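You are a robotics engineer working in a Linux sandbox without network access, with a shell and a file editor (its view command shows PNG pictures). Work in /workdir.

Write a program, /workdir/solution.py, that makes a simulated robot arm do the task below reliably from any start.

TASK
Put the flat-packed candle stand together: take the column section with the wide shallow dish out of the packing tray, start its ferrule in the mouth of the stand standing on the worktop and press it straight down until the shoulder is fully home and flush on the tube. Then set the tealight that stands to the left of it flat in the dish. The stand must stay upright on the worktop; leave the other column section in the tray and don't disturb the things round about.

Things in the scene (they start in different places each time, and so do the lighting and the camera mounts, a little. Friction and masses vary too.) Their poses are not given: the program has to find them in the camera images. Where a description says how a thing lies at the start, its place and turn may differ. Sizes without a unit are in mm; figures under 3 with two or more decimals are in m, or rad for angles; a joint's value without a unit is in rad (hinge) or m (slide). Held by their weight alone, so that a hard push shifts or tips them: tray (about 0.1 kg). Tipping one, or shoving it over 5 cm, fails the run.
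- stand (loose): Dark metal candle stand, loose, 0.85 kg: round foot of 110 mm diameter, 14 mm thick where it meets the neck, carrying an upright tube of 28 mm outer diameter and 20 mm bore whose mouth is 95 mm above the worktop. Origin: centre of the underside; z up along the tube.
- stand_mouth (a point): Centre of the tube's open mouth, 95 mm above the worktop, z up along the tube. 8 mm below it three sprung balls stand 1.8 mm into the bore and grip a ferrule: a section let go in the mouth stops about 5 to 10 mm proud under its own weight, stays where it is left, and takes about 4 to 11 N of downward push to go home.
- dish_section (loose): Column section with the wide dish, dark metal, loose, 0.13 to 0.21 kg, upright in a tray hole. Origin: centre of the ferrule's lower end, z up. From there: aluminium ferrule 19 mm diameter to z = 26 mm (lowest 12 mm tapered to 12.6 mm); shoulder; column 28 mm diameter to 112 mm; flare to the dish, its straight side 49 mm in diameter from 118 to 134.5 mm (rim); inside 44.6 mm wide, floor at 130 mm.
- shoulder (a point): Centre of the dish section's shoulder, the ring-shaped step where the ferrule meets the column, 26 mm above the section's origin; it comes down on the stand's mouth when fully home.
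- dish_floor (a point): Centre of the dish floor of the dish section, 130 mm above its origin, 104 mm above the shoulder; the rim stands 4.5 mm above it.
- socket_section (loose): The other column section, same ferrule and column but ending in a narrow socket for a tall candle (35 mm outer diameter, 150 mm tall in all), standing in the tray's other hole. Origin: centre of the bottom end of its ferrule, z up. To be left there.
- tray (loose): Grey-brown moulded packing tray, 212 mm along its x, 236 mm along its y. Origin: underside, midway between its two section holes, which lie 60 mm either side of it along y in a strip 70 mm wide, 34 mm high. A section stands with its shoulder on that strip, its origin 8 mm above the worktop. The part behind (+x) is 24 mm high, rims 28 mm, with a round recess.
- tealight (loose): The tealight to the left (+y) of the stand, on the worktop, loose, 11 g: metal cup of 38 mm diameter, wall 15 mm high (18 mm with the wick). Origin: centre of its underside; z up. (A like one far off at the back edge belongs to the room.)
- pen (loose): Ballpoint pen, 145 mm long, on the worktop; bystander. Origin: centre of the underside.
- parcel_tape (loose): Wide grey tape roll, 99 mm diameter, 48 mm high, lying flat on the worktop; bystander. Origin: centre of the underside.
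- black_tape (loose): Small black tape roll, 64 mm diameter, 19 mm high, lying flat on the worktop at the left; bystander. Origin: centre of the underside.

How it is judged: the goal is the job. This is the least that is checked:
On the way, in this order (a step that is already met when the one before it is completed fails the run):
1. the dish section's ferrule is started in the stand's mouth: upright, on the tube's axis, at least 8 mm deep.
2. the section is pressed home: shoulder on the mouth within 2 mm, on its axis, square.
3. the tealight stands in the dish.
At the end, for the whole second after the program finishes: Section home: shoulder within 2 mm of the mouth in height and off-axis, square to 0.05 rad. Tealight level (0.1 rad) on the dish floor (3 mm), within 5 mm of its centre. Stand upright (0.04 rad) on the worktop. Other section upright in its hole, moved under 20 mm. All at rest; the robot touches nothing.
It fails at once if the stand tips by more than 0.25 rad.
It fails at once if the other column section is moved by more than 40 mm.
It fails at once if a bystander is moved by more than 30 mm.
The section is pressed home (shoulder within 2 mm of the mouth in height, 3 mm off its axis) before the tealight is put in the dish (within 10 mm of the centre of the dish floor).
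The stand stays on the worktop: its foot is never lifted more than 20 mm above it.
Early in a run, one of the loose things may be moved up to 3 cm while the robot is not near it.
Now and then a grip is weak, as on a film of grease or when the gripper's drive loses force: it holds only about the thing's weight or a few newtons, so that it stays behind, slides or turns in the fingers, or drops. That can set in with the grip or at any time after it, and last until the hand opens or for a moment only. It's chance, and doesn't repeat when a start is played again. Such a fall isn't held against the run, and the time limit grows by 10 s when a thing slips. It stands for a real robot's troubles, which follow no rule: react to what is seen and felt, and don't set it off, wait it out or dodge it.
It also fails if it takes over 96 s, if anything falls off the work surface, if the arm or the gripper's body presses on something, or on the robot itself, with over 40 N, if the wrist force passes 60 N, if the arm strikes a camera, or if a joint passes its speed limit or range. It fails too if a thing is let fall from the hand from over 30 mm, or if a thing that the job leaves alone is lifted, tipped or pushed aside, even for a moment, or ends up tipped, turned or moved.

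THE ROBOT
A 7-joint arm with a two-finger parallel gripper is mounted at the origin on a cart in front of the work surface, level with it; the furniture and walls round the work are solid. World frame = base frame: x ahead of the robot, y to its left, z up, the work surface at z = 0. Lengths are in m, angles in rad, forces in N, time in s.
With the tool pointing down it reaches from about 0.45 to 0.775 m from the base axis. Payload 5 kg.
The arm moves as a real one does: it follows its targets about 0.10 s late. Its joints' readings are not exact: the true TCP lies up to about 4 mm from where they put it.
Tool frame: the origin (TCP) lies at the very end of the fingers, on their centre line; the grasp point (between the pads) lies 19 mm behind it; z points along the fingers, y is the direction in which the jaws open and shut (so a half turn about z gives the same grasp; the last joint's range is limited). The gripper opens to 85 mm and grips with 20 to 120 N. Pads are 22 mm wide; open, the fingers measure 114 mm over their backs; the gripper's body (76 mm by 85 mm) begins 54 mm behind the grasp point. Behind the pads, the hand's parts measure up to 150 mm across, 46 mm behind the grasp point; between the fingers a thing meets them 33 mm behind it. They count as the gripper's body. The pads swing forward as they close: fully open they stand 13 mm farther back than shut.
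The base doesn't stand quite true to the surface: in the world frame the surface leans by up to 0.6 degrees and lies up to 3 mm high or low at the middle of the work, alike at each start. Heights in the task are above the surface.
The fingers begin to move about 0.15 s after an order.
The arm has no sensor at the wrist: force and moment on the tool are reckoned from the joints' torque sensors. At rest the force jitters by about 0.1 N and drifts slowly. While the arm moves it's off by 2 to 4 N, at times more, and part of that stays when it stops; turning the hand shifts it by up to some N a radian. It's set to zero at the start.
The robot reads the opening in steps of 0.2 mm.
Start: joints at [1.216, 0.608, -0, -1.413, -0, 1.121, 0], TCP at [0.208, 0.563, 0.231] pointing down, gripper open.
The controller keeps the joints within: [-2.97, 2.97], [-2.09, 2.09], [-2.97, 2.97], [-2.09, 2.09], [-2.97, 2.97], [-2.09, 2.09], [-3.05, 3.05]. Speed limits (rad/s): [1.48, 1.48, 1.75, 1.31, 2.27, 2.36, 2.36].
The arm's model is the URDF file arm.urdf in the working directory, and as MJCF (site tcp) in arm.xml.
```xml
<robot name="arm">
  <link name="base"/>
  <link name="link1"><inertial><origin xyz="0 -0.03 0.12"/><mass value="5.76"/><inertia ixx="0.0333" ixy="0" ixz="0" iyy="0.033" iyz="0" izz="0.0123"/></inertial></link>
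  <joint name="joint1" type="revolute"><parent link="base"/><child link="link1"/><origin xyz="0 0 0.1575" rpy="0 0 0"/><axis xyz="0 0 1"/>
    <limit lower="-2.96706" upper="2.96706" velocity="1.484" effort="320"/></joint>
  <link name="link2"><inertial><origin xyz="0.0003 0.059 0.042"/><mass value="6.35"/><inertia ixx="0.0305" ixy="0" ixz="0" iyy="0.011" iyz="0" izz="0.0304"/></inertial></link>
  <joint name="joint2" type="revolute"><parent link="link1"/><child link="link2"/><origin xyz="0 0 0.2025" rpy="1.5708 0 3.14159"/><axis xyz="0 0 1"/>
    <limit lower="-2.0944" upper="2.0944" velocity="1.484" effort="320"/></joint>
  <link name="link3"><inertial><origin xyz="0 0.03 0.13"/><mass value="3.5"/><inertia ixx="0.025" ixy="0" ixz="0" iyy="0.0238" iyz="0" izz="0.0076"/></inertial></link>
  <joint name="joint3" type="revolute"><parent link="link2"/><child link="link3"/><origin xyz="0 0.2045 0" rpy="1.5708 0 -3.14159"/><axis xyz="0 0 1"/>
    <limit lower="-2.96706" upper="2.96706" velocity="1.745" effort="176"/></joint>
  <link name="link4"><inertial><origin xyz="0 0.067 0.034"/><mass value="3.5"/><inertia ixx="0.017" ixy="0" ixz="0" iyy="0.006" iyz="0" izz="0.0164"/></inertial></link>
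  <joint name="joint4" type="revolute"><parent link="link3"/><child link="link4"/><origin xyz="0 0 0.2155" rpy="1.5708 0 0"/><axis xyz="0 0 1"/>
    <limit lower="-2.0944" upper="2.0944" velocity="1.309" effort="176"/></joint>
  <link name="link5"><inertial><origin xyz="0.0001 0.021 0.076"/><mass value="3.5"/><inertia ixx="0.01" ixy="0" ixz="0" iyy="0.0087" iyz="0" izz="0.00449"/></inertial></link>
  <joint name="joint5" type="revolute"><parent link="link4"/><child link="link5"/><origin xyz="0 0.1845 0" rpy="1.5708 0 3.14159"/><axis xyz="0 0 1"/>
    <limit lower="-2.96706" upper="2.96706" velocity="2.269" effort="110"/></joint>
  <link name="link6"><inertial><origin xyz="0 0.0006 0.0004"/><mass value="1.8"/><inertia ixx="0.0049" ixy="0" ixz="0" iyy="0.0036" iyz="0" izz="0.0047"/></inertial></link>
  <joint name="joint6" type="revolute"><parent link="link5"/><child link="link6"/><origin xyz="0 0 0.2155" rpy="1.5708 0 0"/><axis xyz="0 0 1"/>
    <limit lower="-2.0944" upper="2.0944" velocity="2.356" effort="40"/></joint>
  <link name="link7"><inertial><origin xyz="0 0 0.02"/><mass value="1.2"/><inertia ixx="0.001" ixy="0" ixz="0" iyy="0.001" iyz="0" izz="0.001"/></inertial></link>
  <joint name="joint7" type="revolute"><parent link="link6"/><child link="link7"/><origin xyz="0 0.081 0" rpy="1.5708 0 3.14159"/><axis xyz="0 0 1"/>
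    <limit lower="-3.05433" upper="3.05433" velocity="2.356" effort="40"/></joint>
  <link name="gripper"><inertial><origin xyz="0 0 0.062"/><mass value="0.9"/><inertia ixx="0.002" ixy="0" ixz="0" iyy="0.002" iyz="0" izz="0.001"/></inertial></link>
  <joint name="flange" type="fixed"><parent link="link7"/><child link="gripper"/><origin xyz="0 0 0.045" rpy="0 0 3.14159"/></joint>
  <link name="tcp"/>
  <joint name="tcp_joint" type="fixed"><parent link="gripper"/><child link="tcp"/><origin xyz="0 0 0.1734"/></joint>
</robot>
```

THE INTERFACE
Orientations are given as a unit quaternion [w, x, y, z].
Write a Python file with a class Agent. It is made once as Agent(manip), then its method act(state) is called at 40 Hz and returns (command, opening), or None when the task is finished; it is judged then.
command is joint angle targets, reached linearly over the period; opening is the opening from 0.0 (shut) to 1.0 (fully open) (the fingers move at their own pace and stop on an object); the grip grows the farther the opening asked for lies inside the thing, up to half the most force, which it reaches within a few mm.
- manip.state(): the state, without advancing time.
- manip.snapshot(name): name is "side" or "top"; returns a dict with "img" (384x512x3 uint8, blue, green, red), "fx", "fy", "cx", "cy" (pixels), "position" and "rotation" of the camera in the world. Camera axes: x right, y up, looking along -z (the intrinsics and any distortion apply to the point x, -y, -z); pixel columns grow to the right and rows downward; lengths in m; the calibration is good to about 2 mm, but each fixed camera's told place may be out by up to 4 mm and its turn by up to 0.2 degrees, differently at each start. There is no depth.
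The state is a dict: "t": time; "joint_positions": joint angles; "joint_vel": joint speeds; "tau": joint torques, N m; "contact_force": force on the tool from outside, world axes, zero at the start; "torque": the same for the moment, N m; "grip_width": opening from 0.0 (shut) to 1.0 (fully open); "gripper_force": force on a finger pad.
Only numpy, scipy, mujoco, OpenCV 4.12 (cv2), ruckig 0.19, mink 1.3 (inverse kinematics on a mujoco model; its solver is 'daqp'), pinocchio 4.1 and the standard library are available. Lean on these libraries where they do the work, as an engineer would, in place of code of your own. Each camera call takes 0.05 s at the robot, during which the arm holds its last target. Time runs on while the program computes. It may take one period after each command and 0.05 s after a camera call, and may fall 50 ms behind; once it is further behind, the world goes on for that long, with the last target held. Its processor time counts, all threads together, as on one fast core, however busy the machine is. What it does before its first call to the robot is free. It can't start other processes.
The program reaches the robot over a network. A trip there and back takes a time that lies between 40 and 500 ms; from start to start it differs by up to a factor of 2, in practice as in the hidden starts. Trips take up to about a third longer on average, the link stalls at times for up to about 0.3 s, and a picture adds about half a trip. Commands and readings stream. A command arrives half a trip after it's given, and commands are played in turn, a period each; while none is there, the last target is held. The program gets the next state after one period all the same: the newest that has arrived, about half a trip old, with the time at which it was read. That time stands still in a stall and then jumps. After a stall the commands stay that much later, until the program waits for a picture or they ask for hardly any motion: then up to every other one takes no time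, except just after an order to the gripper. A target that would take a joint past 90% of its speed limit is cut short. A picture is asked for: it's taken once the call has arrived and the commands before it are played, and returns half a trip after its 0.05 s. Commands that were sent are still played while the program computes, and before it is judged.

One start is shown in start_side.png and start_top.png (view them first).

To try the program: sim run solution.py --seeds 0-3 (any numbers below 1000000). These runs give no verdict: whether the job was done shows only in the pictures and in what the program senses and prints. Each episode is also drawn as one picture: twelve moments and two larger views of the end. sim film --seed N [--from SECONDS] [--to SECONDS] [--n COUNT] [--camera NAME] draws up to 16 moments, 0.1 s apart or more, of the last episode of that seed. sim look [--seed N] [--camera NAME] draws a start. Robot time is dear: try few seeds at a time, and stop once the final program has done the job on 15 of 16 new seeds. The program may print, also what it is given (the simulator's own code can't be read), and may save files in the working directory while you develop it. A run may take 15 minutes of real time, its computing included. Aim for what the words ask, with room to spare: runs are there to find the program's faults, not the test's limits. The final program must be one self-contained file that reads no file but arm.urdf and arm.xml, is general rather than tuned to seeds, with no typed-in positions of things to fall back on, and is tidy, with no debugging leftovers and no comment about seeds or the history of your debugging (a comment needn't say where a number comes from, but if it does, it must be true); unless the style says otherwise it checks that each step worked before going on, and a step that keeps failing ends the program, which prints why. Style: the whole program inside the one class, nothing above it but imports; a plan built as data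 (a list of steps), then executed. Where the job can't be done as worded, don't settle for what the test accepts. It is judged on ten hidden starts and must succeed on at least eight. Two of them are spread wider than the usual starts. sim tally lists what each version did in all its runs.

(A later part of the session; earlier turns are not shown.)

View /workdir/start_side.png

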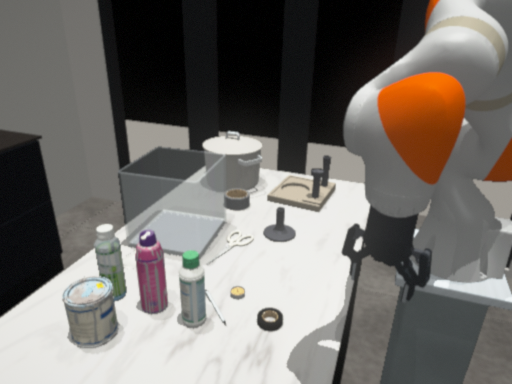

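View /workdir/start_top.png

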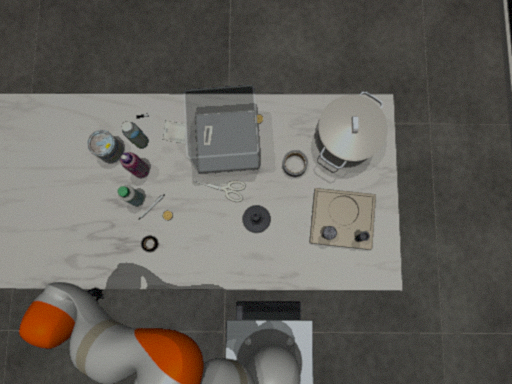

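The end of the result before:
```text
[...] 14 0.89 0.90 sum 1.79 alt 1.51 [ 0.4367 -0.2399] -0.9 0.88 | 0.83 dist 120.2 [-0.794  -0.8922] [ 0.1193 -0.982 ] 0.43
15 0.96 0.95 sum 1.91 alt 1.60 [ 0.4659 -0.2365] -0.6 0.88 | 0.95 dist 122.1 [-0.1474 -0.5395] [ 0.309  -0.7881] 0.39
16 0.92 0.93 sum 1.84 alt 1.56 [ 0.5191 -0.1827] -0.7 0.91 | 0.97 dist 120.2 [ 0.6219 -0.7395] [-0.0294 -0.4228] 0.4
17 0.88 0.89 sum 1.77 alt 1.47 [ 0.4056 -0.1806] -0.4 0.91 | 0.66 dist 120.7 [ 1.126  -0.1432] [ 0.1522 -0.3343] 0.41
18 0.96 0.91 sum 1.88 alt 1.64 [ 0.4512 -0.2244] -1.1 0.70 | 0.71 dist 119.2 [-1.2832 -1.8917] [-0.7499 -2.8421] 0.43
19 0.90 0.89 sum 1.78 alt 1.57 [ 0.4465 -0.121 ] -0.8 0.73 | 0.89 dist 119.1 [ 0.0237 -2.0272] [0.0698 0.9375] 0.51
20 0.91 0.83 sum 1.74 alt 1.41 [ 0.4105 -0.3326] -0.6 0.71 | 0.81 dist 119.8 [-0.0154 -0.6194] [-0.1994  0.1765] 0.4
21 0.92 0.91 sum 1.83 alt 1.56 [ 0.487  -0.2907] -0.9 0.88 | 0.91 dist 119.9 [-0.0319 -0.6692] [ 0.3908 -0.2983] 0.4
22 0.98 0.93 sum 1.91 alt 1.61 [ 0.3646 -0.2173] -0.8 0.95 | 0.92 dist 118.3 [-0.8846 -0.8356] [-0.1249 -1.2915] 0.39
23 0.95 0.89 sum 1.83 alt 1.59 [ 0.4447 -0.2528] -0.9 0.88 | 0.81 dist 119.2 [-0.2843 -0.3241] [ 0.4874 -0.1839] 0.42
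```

```bash
cd /workdir; cat > solution.py <<'E'
import cv2
import mink
import mujoco
import numpy as np
from ruckig import InputParameter, Ruckig, Trajectory
from scipy.optimize import least_squares
from scipy.spatial.transform import Rotation


class Agent:
    class Failed(Exception):
        pass

    PERIOD = 0.025
    STROKE = 0.085
    JOINT_SPEED = 0.75 * np.array([1.48, 1.48, 1.75, 1.31, 2.27, 2.36, 2.36])
    JOINT_ACCEL = np.array([2.5, 2.5, 3.0, 3.0, 5.0, 5.0, 8.0])
    SHAPES = {
        "stand": ([(0.0, 0.055), (0.004, 0.055)], (0, -0.5, -0.5)),
        "dish": ([(0.034, 0.014), (0.120, 0.014), (0.126, 0.0245), (0.1425, 0.0245)], (1, 0, -1.3)),
        "socket": ([(0.034, 0.014), (0.120, 0.014), (0.126, 0.0175), (0.158, 0.0175)], (1, 0, -1.3)),
        "tealight": ([(0.014, 0.018), (0.015, 0.018)], (-1, 0.5, 0.5)),
    }
    CELL = 0.003

    def __init__(self, manip):
        cv2.setNumThreads(1)
        self.manip = manip
        model = mujoco.MjModel.from_xml_path("arm.xml")
        model.jnt_range[:] *= 0.99
        self.wanted = mink.Configuration(model)
        self.sensed = mink.Configuration(model)
        self.tool_task = mink.FrameTask("tcp", "site", position_cost=1.0, orientation_cost=0.02)
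        self.elbow_task = mink.PostureTask(model, cost=[0, 0, 0.01, 0, 0, 0, 0])
        self.elbow_task.set_target(np.zeros(7))
        self.limits = [mink.ConfigurationLimit(model)]
        self.grid = np.stack(np.meshgrid(np.arange(0.22, 0.9, self.CELL), np.arange(-0.65, 0.65, self.CELL), indexing="ij"), -1)
        self.state = manip.state()
        self.home = np.array(self.state["joint_positions"])
        self.q = self.home.copy()
        self.gap = self.STROKE
        self.run = self.execute()

    def act(self, state):
        self.state = state
        try:
            next(self.run)
        except StopIteration:
            return None
        return self.q.copy(), self.gap / self.STROKE

    def mark(self, *a):
        pass

    # vision
    def picture(self, name):
        view = dict(self.manip.snapshot(name))
        view["axes"] = Rotation.from_quat(view["rotation"], scalar_first=True).as_matrix()
        view["img"] = view["img"].astype(np.float32)
        return view

    @staticmethod
    def sample(view, xy, z):
        p = (np.dstack([xy, np.full(xy.shape[:2], z)]) - view["position"]) @ view["axes"]
        u = view["cx"] - view["fx"] * p[..., 0] / p[..., 2]
        v = view["cy"] + view["fy"] * p[..., 1] / p[..., 2]
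        return cv2.remap(view["img"], u.astype(np.float32), v.astype(np.float32), cv2.INTER_LINEAR)

    def round_spots(self, view, radius, z, colour, least):
        shade = cv2.GaussianBlur(np.log(self.sample(view, self.grid, z) + 10) @ np.float32(colour), (0, 0), 0.8)

        def shifted(by):
            matrix = np.float32([[1, 0, -by[1] / self.CELL], [0, 1, -by[0] / self.CELL]])
            return cv2.warpAffine(shade, matrix, shade.shape[::-1], borderMode=cv2.BORDER_REPLICATE)

        contrast = np.dstack([np.minimum(shifted(u * (radius - 0.005)), shifted(u * radius * 0.4)) - shifted(u * (radius + 0.006)) for u in self.compass(16)])
        score = np.sort(contrast)[..., 2:10].mean(-1)
        reach = np.linalg.norm(self.grid, axis=-1)
        peak = (score == cv2.dilate(score, np.ones((11, 11)))) & (score > least) & (reach > 0.36) & (reach < 0.8)
        return list(self.grid[peak][np.argsort(-score[peak])[:8]])

    @staticmethod
    def compass(count):
        angles = np.arange(count) * 2 * np.pi / count
        return np.c_[np.cos(angles), np.sin(angles)]

    @staticmethod
    def silhouette(view, xy, profile):
        z, radius = np.array(profile).T
        levels = np.union1d(z, np.arange(z[0], z[-1], 0.008))
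        eye = view["position"]
        scale = (eye[2] - z[-1]) / (eye[2] - levels)
        return eye[:2] + (xy - eye[:2]) * scale[:, None], np.interp(levels, z, radius) * scale

    def match(self, view, xy, shape, search=0.02):
        profile, colour = shape
        cell = 0.002
        centres, radii = self.silhouette(view, xy, profile)
        margin = round(search / cell)
        half = margin + round((np.abs(centres - xy).max(1) + radii + 0.012).max() / cell)
        ticks = np.arange(-half, half + 1) * cell
        grid = xy + np.stack(np.meshgrid(ticks, ticks, indexing="ij"), -1)
        shade = self.sample(view, grid, profile[-1][0]) @ np.float32(colour)
        outside = (np.linalg.norm(grid[margin:-margin, margin:-margin, None] - centres, axis=-1) - radii).min(-1)
        template = np.clip(0.5 - outside / 0.006, 0, 1).astype(np.float32)
        score = np.nan_to_num(cv2.matchTemplate(shade, template, cv2.TM_CCOEFF_NORMED, mask=np.float32(outside < 0.012)), posinf=0)
        return score.max(), xy + (np.array(np.unravel_index(score.argmax(), score.shape)) - margin) * cell

    def refine(self, view, xy, shape):
        profile, colour = shape
        across = np.linspace(-0.006, 0.006, 13)
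        for _ in range(3):
            centres, radii = self.silhouette(view, xy, profile)
            normals = np.tile(self.compass(48), (len(radii), 1))
            points = np.repeat(centres, 48, 0) + np.repeat(radii, 48)[:, None] * normals
            on_outline = (np.linalg.norm(points[:, None] - centres, axis=-1) - radii).min(1) > -1e-6
            points, normals = points[on_outline], normals[on_outline]
            shade = self.sample(view, points[:, None] + normals[:, None] * across[:, None], profile[-1][0]) @ np.float32(colour)
            inner, outer = shade[:, :2].mean(1), shade[:, -2:].mean(1)
            contrast = np.maximum(inner - outer, 1e-3)
            edge = (np.clip((shade - outer[:, None]) / contrast[:, None], 0, 1).mean(1) - 0.5) * 0.013
            weight = np.minimum(contrast / np.percentile(contrast, 70), 1)
            design = np.c_[normals, np.ones(len(normals))]
            fit = least_squares(lambda p: weight * (design @ p - edge), np.zeros(3), loss="cauchy", f_scale=0.0006)
            xy = xy + fit.x[:2]
        return xy

    def find_stand(self, view):
        spots = self.round_spots(view, 0.055, 0.002, (0, -0.5, -0.5), 0.2)
        return self.refine(view, spots[0], self.SHAPES["stand"])

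    def find_tealight(self, view):
        spots = self.round_spots(view, 0.018, 0.014, (-1, 0.5, 0.5), 0.18)
        return self.refine(view, spots[0], self.SHAPES["tealight"])

    def find_sections(self, view):
        spots = self.round_spots(view, 0.02, 0.14, (2, -1, -2), 0.15)
        spots = [a for a in spots if any(0.08 < np.linalg.norm(a - b) < 0.16 for b in spots)]
        dishes = [self.match(view, xy, self.SHAPES["dish"]) for xy in spots]
        sockets = [self.match(view, xy, self.SHAPES["socket"]) for xy in spots]
        pairs = [(a[0] + b[0], a[1], b[1]) for a in dishes for b in sockets if abs(np.linalg.norm(a[1] - b[1]) - 0.12) < 0.015]
        score, dish, socket = max(pairs, key=lambda pair: pair[0])
        return self.refine(view, dish, self.SHAPES["dish"]), self.refine(view, socket, self.SHAPES["socket"])

    # motion
    def pose(self, configuration, q):
        configuration.update(q)
        frame = configuration.get_transform_frame_to_world("tcp", "site")
        return frame.translation().copy(), Rotation.from_matrix(frame.rotation().as_matrix())

    def tcp(self):
        return self.pose(self.sensed, self.state["joint_positions"])[0]

    def width(self):
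        return self.state["grip_width"] * self.STROKE

    def solve(self, position, rotation, start, rounds):
        self.wanted.update(start)
        self.tool_task.set_target(mink.SE3.from_rotation_and_translation(mink.SO3.from_matrix(rotation.as_matrix()), np.asarray(position)))
        for _ in range(rounds):
            step = mink.solve_ik(self.wanted, [self.tool_task, self.elbow_task], 1.0, "daqp", damping=1e-8, limits=self.limits)
            self.wanted.integrate_inplace(step / max(1.0, np.abs(step).max() / 0.3), 1.0)
        return self.wanted.q.copy()

    @staticmethod
    def down(yaw):
        return Rotation.from_euler("xz", [np.pi, yaw])

    def ramp(self, start, goal, speed, accel):
        wish = InputParameter(len(start))
        wish.current_position, wish.target_position = list(start), list(goal)
        wish.max_velocity, wish.max_acceleration, wish.max_jerk = list(speed), list(accel), [8 * a for a in accel]
        path = Trajectory(len(start))
        Ruckig(len(start)).calculate(wish, path)
        return [np.array(path.at_time(min(t, path.duration))[0]) for t in np.arange(self.PERIOD, path.duration + self.PERIOD, self.PERIOD)]

    def swing(self, goal):
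        start = self.q
        span = np.abs(goal - start) + 1e-6
        for share in self.ramp([0.0], [1.0], [(self.JOINT_SPEED / span).min()], [(self.JOINT_ACCEL / span).min()]):
            self.q = start + share * (goal - start)
            yield

    def travel(self, position, rotation):
        start = self.home.copy()
        start[0] = np.arctan2(position[1], position[0])
        yield from self.swing(self.solve(position, rotation, start, 25))

    def line(self, position, rotation=None, speed=0.2, accel=1.0):
        start, facing = self.pose(self.wanted, self.q)
        self.aim = rotation = self.aim if rotation is None else rotation
        turn = (rotation * facing.inv()).as_rotvec()
        length = max(np.linalg.norm(position - start), 1e-4)
        angle = np.linalg.norm(turn) + 1e-4
        for share in self.ramp([0.0], [1.0], [min(speed / length, 1.7 / angle)], [min(accel / length, 7 / angle)]):
            self.q = self.solve(start + share * (position - start), Rotation.from_rotvec(share * turn) * facing, self.q, 2)
            yield

    def pause(self, seconds):
        for _ in range(round(seconds / self.PERIOD)):
            yield

    def settle(self, tolerance=0.001):
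        for _ in range(60):
            if np.abs(self.state["joint_positions"] - self.q).max() < tolerance:
                return
            yield

    def fingers(self, gap):
        before = self.width()
        self.gap = gap
        seen = []
        for _ in range(100):
            yield
            seen.append((self.state["t"], self.width()))
            if abs(self.width() - gap) < 0.0015:
                return
            earlier = [w for t, w in seen if t < self.state["t"] - 0.15]
            if earlier and abs(earlier[-1] - self.width()) < 0.0003 and abs(self.width() - before) > 0.001:
                return

    def feel_down(self, lowest, force, speed=0.012, lead=0.003):
        yield from self.settle()
        rest = self.state["contact_force"][2]
        goal = self.pose(self.wanted, self.q)[0]
        while True:
            here = self.tcp()
            if self.state["contact_force"][2] - rest > force:
                return here[2]
            if here[2] < lowest + 0.0005:
                return None
            goal[2] = max(goal[2] - speed * self.PERIOD, min(goal[2], here[2] - lead), lowest)
            self.q = self.solve(goal, self.aim, self.q, 2)
            yield

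    def execute(self):
        np.set_printoptions(precision=4, suppress=True)
        S = self.SHAPES
        top, side = self.picture("top"), self.picture("side")
        st = self.find_stand(top)
        ss = self.refine(side, self.match(side, st, S["stand"])[1], S["stand"])
        p = st + (ss - st) * [0.5, 0.25]
        self.mark("stand", st, ss)
        self.aim = self.down(np.pi / 4)
        self.gap = 0.066
        yield from self.travel([*p, 0.16], self.aim)
        self.mark("q", self.q)
        yield from self.line(np.r_[p, 0.06])
        yield from self.settle()
        self.mark("pinch1")
        yield from self.fingers(0.026)
        self.mark("w", self.width())
        yield from self.fingers(0.056)
        yield from self.line(np.r_[p, 0.06], self.down(-np.pi / 4))
        yield from self.settle()
        self.mark("pinch2")
        yield from self.fingers(0.026)
        self.mark("w", self.width())
        yield from self.fingers(0.045)
        yield from self.line(np.r_[p, 0.108])
        yield from self.fingers(0.0)
        self.mark("feel mouth")
        mouth = yield from self.feel_down(0.08, 6)
        self.mark("mouth", mouth)
        yield from self.line(np.r_[p, 0.2])
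        self.gap = 0.075
        yield from self.swing(self.home)
        yield from self.settle(0.05)
        top, side = self.picture("top"), self.picture("side")
        st2 = self.find_stand(top)
        off = p - st2
        d, s = self.find_sections(top)
        tea = self.find_tealight(top) + off
        self.mark("off", off, "slid", st2 - st, d, s, tea)
        d = d + off
        dz = mouth - 0.095
        self.aim = self.down(0)
        yield from self.travel([*d, 0.22], self.aim)
        yield from self.line(np.r_[d, 0.112 + dz])
        yield from self.settle()
        self.mark("grip")
        yield from self.fingers(0.03)
        self.mark("w", self.width())
        yield from self.line(np.r_[d, 0.29])
        yield from self.line(np.r_[p, 0.29])
        yield from self.line(np.r_[p, mouth + 0.104 + 0.008])
        yield from self.settle()
        self.picture("side")
        self.mark("insert", self.width())
        z = yield from self.feel_down(mouth + 0.075, 18)
        self.mark("z", z and z - mouth)
        yield from self.fingers(0.07)
        yield from self.line(np.r_[p, mouth + 0.125])
        yield from self.fingers(0.0)
        self.mark("press")
        z = yield from self.feel_down(mouth + 0.098, 18)
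        self.mark("floor", z and z - mouth)
        floor = z
        yield from self.line(np.r_[p, 0.25])
        self.gap = 0.06
        self.aim = self.down(np.pi / 4)
        yield from self.travel([*tea, 0.24], self.aim)
        yield from self.line(np.r_[tea, 0.012])
        self.picture("side")
        self.mark("feel table")
        z = yield from self.feel_down(-0.02, 6)
        self.mark("table", z)
        table = z + 0.0052
        yield from self.line(np.r_[tea, table + 0.005])
        yield from self.settle()
        self.mark("pinch")
        yield from self.fingers(0.036)
        self.mark("w", self.width())
        yield from self.fingers(0.054)
        yield from self.line(np.r_[tea, table + 0.005], self.down(-np.pi / 4))
        yield from self.settle()
        self.mark("grip")
        yield from self.fingers(0.03)
        self.mark("w", self.width())
        yield from self.line(np.r_[tea, floor + 0.03])
        yield from self.line(np.r_[p, floor + 0.03])
        yield from self.line(np.r_[p, floor + 0.013])
        self.mark("set")
        z = yield from self.feel_down(floor, 5)
        self.mark("set z", z and z - floor)
        yield from self.fingers(0.055)
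        yield from self.line(np.r_[p, floor + 0.06])
        yield from self.swing(self.home)
        yield from self.settle(0.05)
        top, side = self.picture("top"), self.picture("side")
        self.mark("end", self.find_stand(top) + off - p)
E
cat > dev/tail.py <<'E'


import pickle as _pk, time as _tm
_Base = Agent
class Agent(_Base):
    def __init__(self, manip):
        self._log=[]; self._marks=[]; self._pics=[]
        super().__init__(manip)
    def mark(self,*a):
        np.set_printoptions(precision=4, suppress=True)
        self._marks.append((len(self._log),str(a[0]))); print(f"{self.state['t']:.1f}",*[round(float(x),4) if isinstance(x,float) else x for x in a])
    def picture(self,name):
        v=super().picture(name); self._pics.append((len(self._log),name,dict(v,img=v['img'].astype(np.uint8)))); return v
    def _save(self):
        f=f'/workdir/dev/data/run_{_tm.time_ns()}.pkl'
        _pk.dump(dict(log=self._log,marks=self._marks,pics=self._pics),open(f,'wb')); print('FILE',f)
    def act(self,state):
        try: r=super().act(state)
        except Exception:
            self._save(); raise
        self._log.append((state,self.q.copy(),self.gap))
        if r is None or (state['t']>95 and not hasattr(self,'_s')): self._s=1; self._save()
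        return r
E
cat > dev/go.sh <<'E'
#!/bin/bash
cd /workdir; cat ${2:-solution.py} dev/tail.py > dev/logged.py
sim run dev/logged.py --seeds $1 > /tmp/o.txt 2>&1; grep -v FILE /tmp/o.txt
python - <<'P'
import re,os
for blk in re.split(r'\n(?=seed \d+: )','\n'+open('/tmp/o.txt').read()):
    m=re.match(r'seed (\d+): ',blk); f=re.findall(r'FILE (\S+)',blk)
    if m and f: os.rename(f[-1],f'/workdir/dev/data/r{m[1]}.pkl')
P
E
chmod +x dev/go.sh
python - <<'E'
import numpy as np,time
exec(open('solution.py').read())
class M:
    def state(s): return dict(joint_positions=np.array([1.216,.608,0,-1.413,0,1.121,0]))
a=Agent(M()); np.set_printoptions(precision=3,suppress=True)
p,r=a.pose(a.wanted,a.home); print(p,r.as_matrix())
for P in ([.5,0,.16],[.40,0,.06],[.38,0,.06],[.75,0,.29]):
  for y in (0,np.pi/4,-np.pi/4,np.pi):
    s=a.home.copy(); s[0]=0;t=time.time(); q=a.solve(P,a.down(y),s,25); p,r=a.pose(a.wanted,q); print(q,p,(r*a.down(y).inv()).magnitude(),time.time()-t)
E
```

```text
[0.208 0.563 0.231] [[ 0.347  0.938 -0.   ]
 [ 0.938 -0.347 -0.   ]
 [-0.    -0.    -1.   ]]
[-0.     0.505 -0.    -1.801 -0.     0.836  0.   ] [0.5  0.   0.16] 2.2446935633880886e-14 0.00801992416381836
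[-0.     0.505  0.    -1.801 -0.     0.836 -0.785] [0.5  0.   0.16] 9.531742173242819e-14 0.00584864616394043
[-0.     0.505  0.    -1.801 -0.     0.836  0.785] [0.5  0.   0.16] 9.49979811858937e-14 0.003778219223022461
[-0.02   0.504  0.057 -1.804 -0.092  0.834 -3.024] [0.5  0.   0.16] 0.048381998918868976 0.0036287307739257812
[-0.     0.578 -0.    -2.073 -0.     0.549  0.   ] [ 0.4  -0.    0.06] 0.059103667000353764 0.0038831233978271484
[-0.     0.578 -0.    -2.073 -0.     0.549 -0.785] [ 0.4  -0.    0.06] 0.05910366700035364 0.0045163631439208984
[-0.     0.578 -0.    -2.073 -0.     0.549  0.785] [ 0.4  -0.    0.06] 0.05910366700035347 0.0044956207275390625
[-0.016  0.579  0.044 -2.073 -0.098  0.551 -3.024] [0.4  0.   0.06] 0.06643796626884868 0.013069629669189453
[-0.     0.582 -0.    -2.073 -0.     0.612  0.   ] [ 0.38 -0.    0.06] 0.12587060705103773 0.011510610580444336
[-0.     0.582 -0.    -2.073 -0.     0.612 -0.785] [ 0.38 -0.    0.06] 0.12587060705103736 0.008445024490356445
[-0.     0.582 -0.    -2.073 -0.     0.612  0.785] [ 0.38 -0.    0.06] 0.12587060705103784 0.0038607120513916016
[-0.017  0.583  0.047 -2.073 -0.094  0.614 -3.024] [0.38 0.   0.06] 0.13011247625461944 0.0036423206329345703
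[ 0.     0.985  0.    -0.593  0.     1.564  0.   ] [0.75 0.   0.29] 5.487284669516039e-11 0.00425267219543457
[ 0.     0.985 -0.    -0.593  0.     1.564 -0.785] [ 0.75 -0.    0.29] 1.0149866148654453e-13 0.004278898239135742
[ 0.     0.985 -0.    -0.593  0.     1.564  0.785] [0.75 0.   0.29] 1.0112344469439537e-13 0.004168510437011719
[-0.013  0.974  0.086 -0.616 -0.105  1.545 -3.024] [0.75 0.   0.29] 0.08778225203927459 0.004517555236816406
```

```bash
cd /workdir; time dev/go.sh 0
```

```text
seed 0: stopped at 33.32 s: the force at the wrist passed 60 N (33.32 s, 0.33 s of it while the program computed)
  peaks (forces smoothed over 0.04 s; joint_speed as a share of its limit): {'wrist_N': 60.57, 'joint_speed': 0.75}
  printed:
    0.0 stand [ 0.5536 -0.0506] [ 0.5471 -0.0387]
    2.5 q [-0.0864  0.6015  0.     -1.6345 -0.      0.9056 -0.8718]
    3.6 pinch1
    4.3 w 0.0274
    6.6 pinch2
    7.2 w 0.0274
    8.9 feel mouth
    10.9 mouth 0.0938
    13.6 off [-0.0008 -0.001 ] slid [-0.0024  0.004 ] [ 0.519  -0.3353] [ 0.5042 -0.2169] [0.4569 0.2158]
    17.9 grip
    18.7 w 0.0473
    22.8 insert 0.0473
    27.9 z 0.0771
    29.9 press
    33.0 floor 0.1043
seed 0 drawn, picture: /workdir/pics/film_9_0.png
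1 run

real	1m36.077s
user	0m0.093s
sys	0m0.036s
```

View /workdir/pics/film_9_0.png

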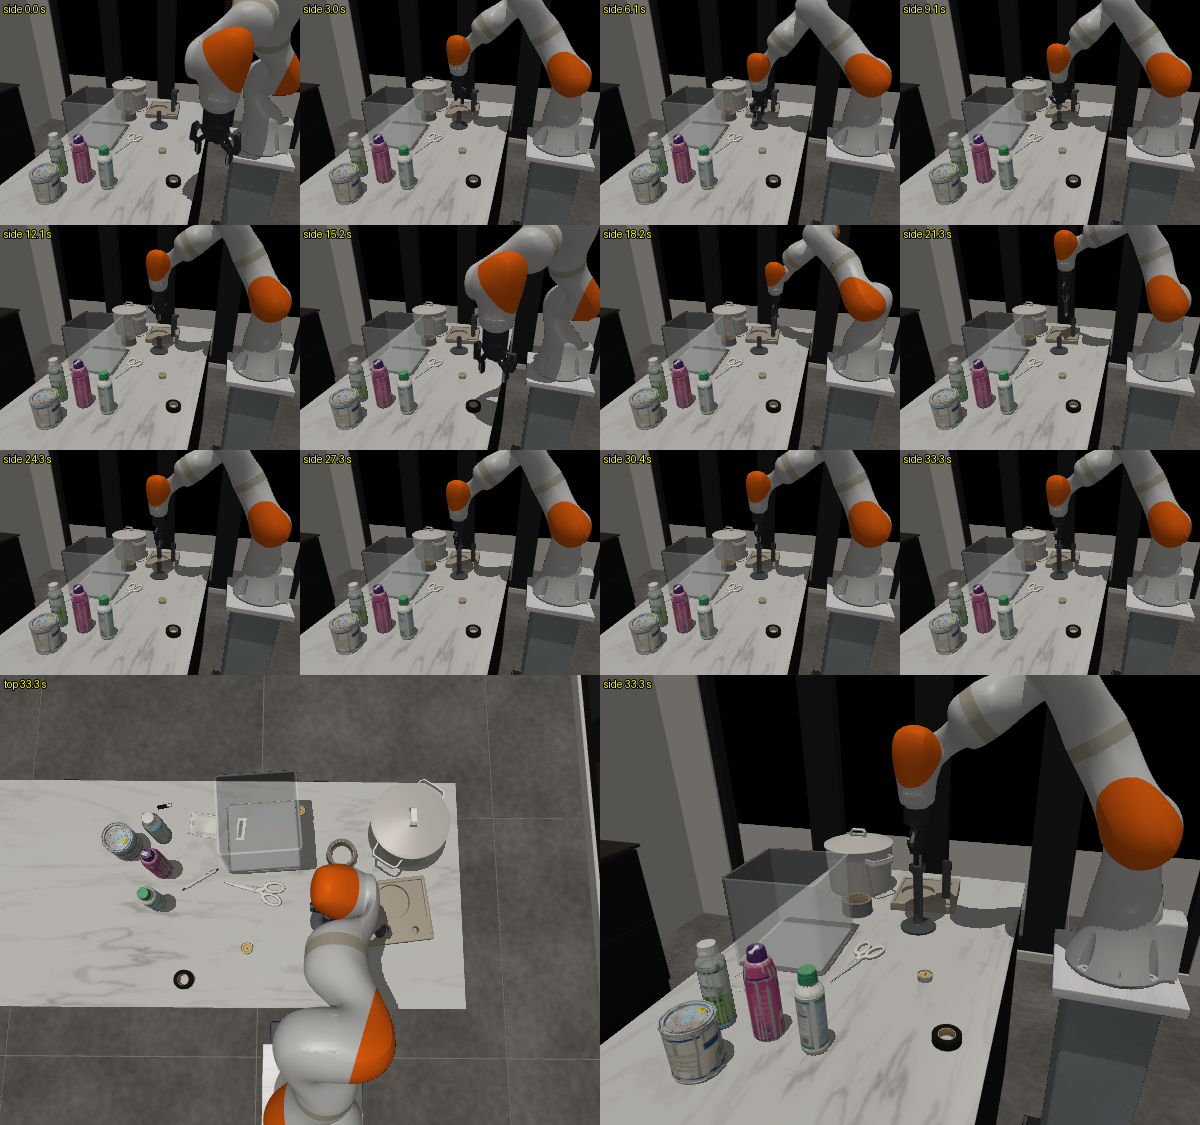

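```bash
cd /workdir; cat > dev/tail.py <<'E'


import pickle as _pk, time as _tm
_Base = Agent
class Agent(_Base):
    def __init__(self, manip):
        f=f'/workdir/dev/data/run_{_tm.time_ns()}.pkl'; self._f=open(f,'wb',buffering=0); print('FILE',f)
        super().__init__(manip)
    def mark(self,*a):
        np.set_printoptions(precision=4, suppress=True)
        self._f.write(_pk.dumps(('mark',self.state['t'],str(a[0])))); print(f"{self.state['t']:.1f}",*[round(float(x),4) if isinstance(x,float) else x for x in a])
    def picture(self,name):
        v=super().picture(name); self._f.write(_pk.dumps(('pic',self.state['t'],name,dict(v,img=v['img'].astype(np.uint8)),self.q.copy()))); return v
    def act(self,state):
        r=super().act(state)
        self._f.write(_pk.dumps(('st',state,self.q.copy(),self.gap)))
        return r
E
cat > dev/lib.py <<'E'
import pickle,numpy as np,cv2,mujoco
m=mujoco.MjModel.from_xml_path('/workdir/arm.xml'); d=mujoco.MjData(m)
def fk(q):
    d.qpos[:]=q; mujoco.mj_kinematics(m,d); return d.site_xpos[0].copy()
def load(s):
    f=open(f'/workdir/dev/data/r{s}.pkl','rb'); R=[]
    while True:
        try: R.append(pickle.load(f))
        except Exception: return R
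def table(s,t0,t1,step=1):
    np.set_printoptions(precision=1,suppress=True,linewidth=200); n=0
    for r in load(s):
        if r[0]=='mark' and t0<=r[1]<=t1: print('--',r[2])
        if r[0]=='st' and t0<=r[1]['t']<=t1:
            n+=1
            if n%step==0:
                st=r[1]; print(f"{st['t']:.2f} z {fk(st['joint_positions'])[2]*1e3:.2f} cmd {fk(r[2])[2]*1e3:.2f} F",st['contact_force'],'M',np.round(st['torque']*100),f"w {st['grip_width']*85:.1f}/{r[3]*1e3:.0f} gf {st['gripper_force']:.1f}")
def plot(s,t0=0,t1=200,out='/tmp/p.png'):
    R=load(s); S=[r for r in R if r[0]=='st' and t0<=r[1]['t']<=t1]; t=np.array([r[1]['t'] for r in S])
    F=np.array([r[1]['contact_force'] for r in S]); z=np.array([[fk(r[1]['joint_positions'])[2],fk(r[2])[2]] for r in S])*1e3
    w=np.array([[r[1]['grip_width']*85,r[3]*1e3,r[1]['gripper_force']] for r in S]); M=np.array([r[1]['torque'] for r in S])
    W,H=1800,300; im=np.full((H*4,W,3),255,np.uint8); X=((t-t[0])/(t[-1]-t[0])*(W-60)+50)
    for k,A in enumerate((F,M,z,w)):
        lo,hi=A.min(),A.max()
        for g in np.linspace(lo,hi,7):
            y=int(H*k+H-10-(g-lo)/(hi-lo)*(H-20)); cv2.line(im,(50,y),(W,y),(225,)*3); cv2.putText(im,f'{g:.1f}',(0,y+4),0,.4,(0,0,0))
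        for j in range(A.shape[1]):
            cv2.polylines(im,[np.c_[X,H*k+H-10-(A[:,j]-lo)/(hi-lo)*(H-20)].astype(np.int32)],False,[(0,0,220),(0,150,0),(220,0,0)][j])
    for i,r in enumerate([r for r in R if r[0]=='mark' and t0<=r[1]<=t1]):
        x=int((r[1]-t[0])/(t[-1]-t[0])*(W-60)+50); cv2.line(im,(x,0),(x,4*H),(190,)*3); cv2.putText(im,f'{r[1]:.1f} {r[2]}',(x,12+14*(i%4)),0,.4,(0,0,0))
    cv2.imwrite(out,im)
E
sed -i 's/speed=0.012, lead=0.003/speed=0.012, lead=0.002/; s/feel_down(mouth + 0.098, 18)/feel_down(mouth + 0.098, 14, lead=0.0012)/' solution.py; dev/go.sh 2; cd dev; python -c "
from lib import *
plot(2)"
```

View /tmp/p.png

```text
seed 2: ran (60.31 s, 0.25 s of it while the program computed)
  peaks (forces smoothed over 0.04 s; joint_speed as a share of its limit): {'wrist_N': 47.99, 'joint_speed': 0.75}
  printed:
    0.0 stand [0.4849 0.0906] [0.4844 0.101 ]
    2.2 q [ 0.19    0.4933 -0.     -1.8202 -0.      0.8281 -0.5954]
    3.4 pinch1
    4.0 w 0.0274
    6.3 pinch2
    6.9 w 0.027
    8.7 feel mouth
    11.7 mouth 0.0921
    14.1 off [-0.0019 -0.0022] slid [0.0016 0.0048] [ 0.5037 -0.3071] [ 0.4848 -0.1889] [0.5982 0.2793]
    18.4 grip
    19.1 w 0.0475
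    23.8 insert 0.0477
    30.8 z None
    32.8 press
    39.2 floor 0.105
    42.4 feel table
    46.3 table -0.0069
    46.9 pinch
    47.5 w 0.0367
    49.7 grip
    50.4 w 0.0343
    53.7 set
    55.4 set z 0.0059
    58.2 end [0.0002 0.0003]
seed 2 drawn, picture: /workdir/pics/film_10_2.png
1 run
```

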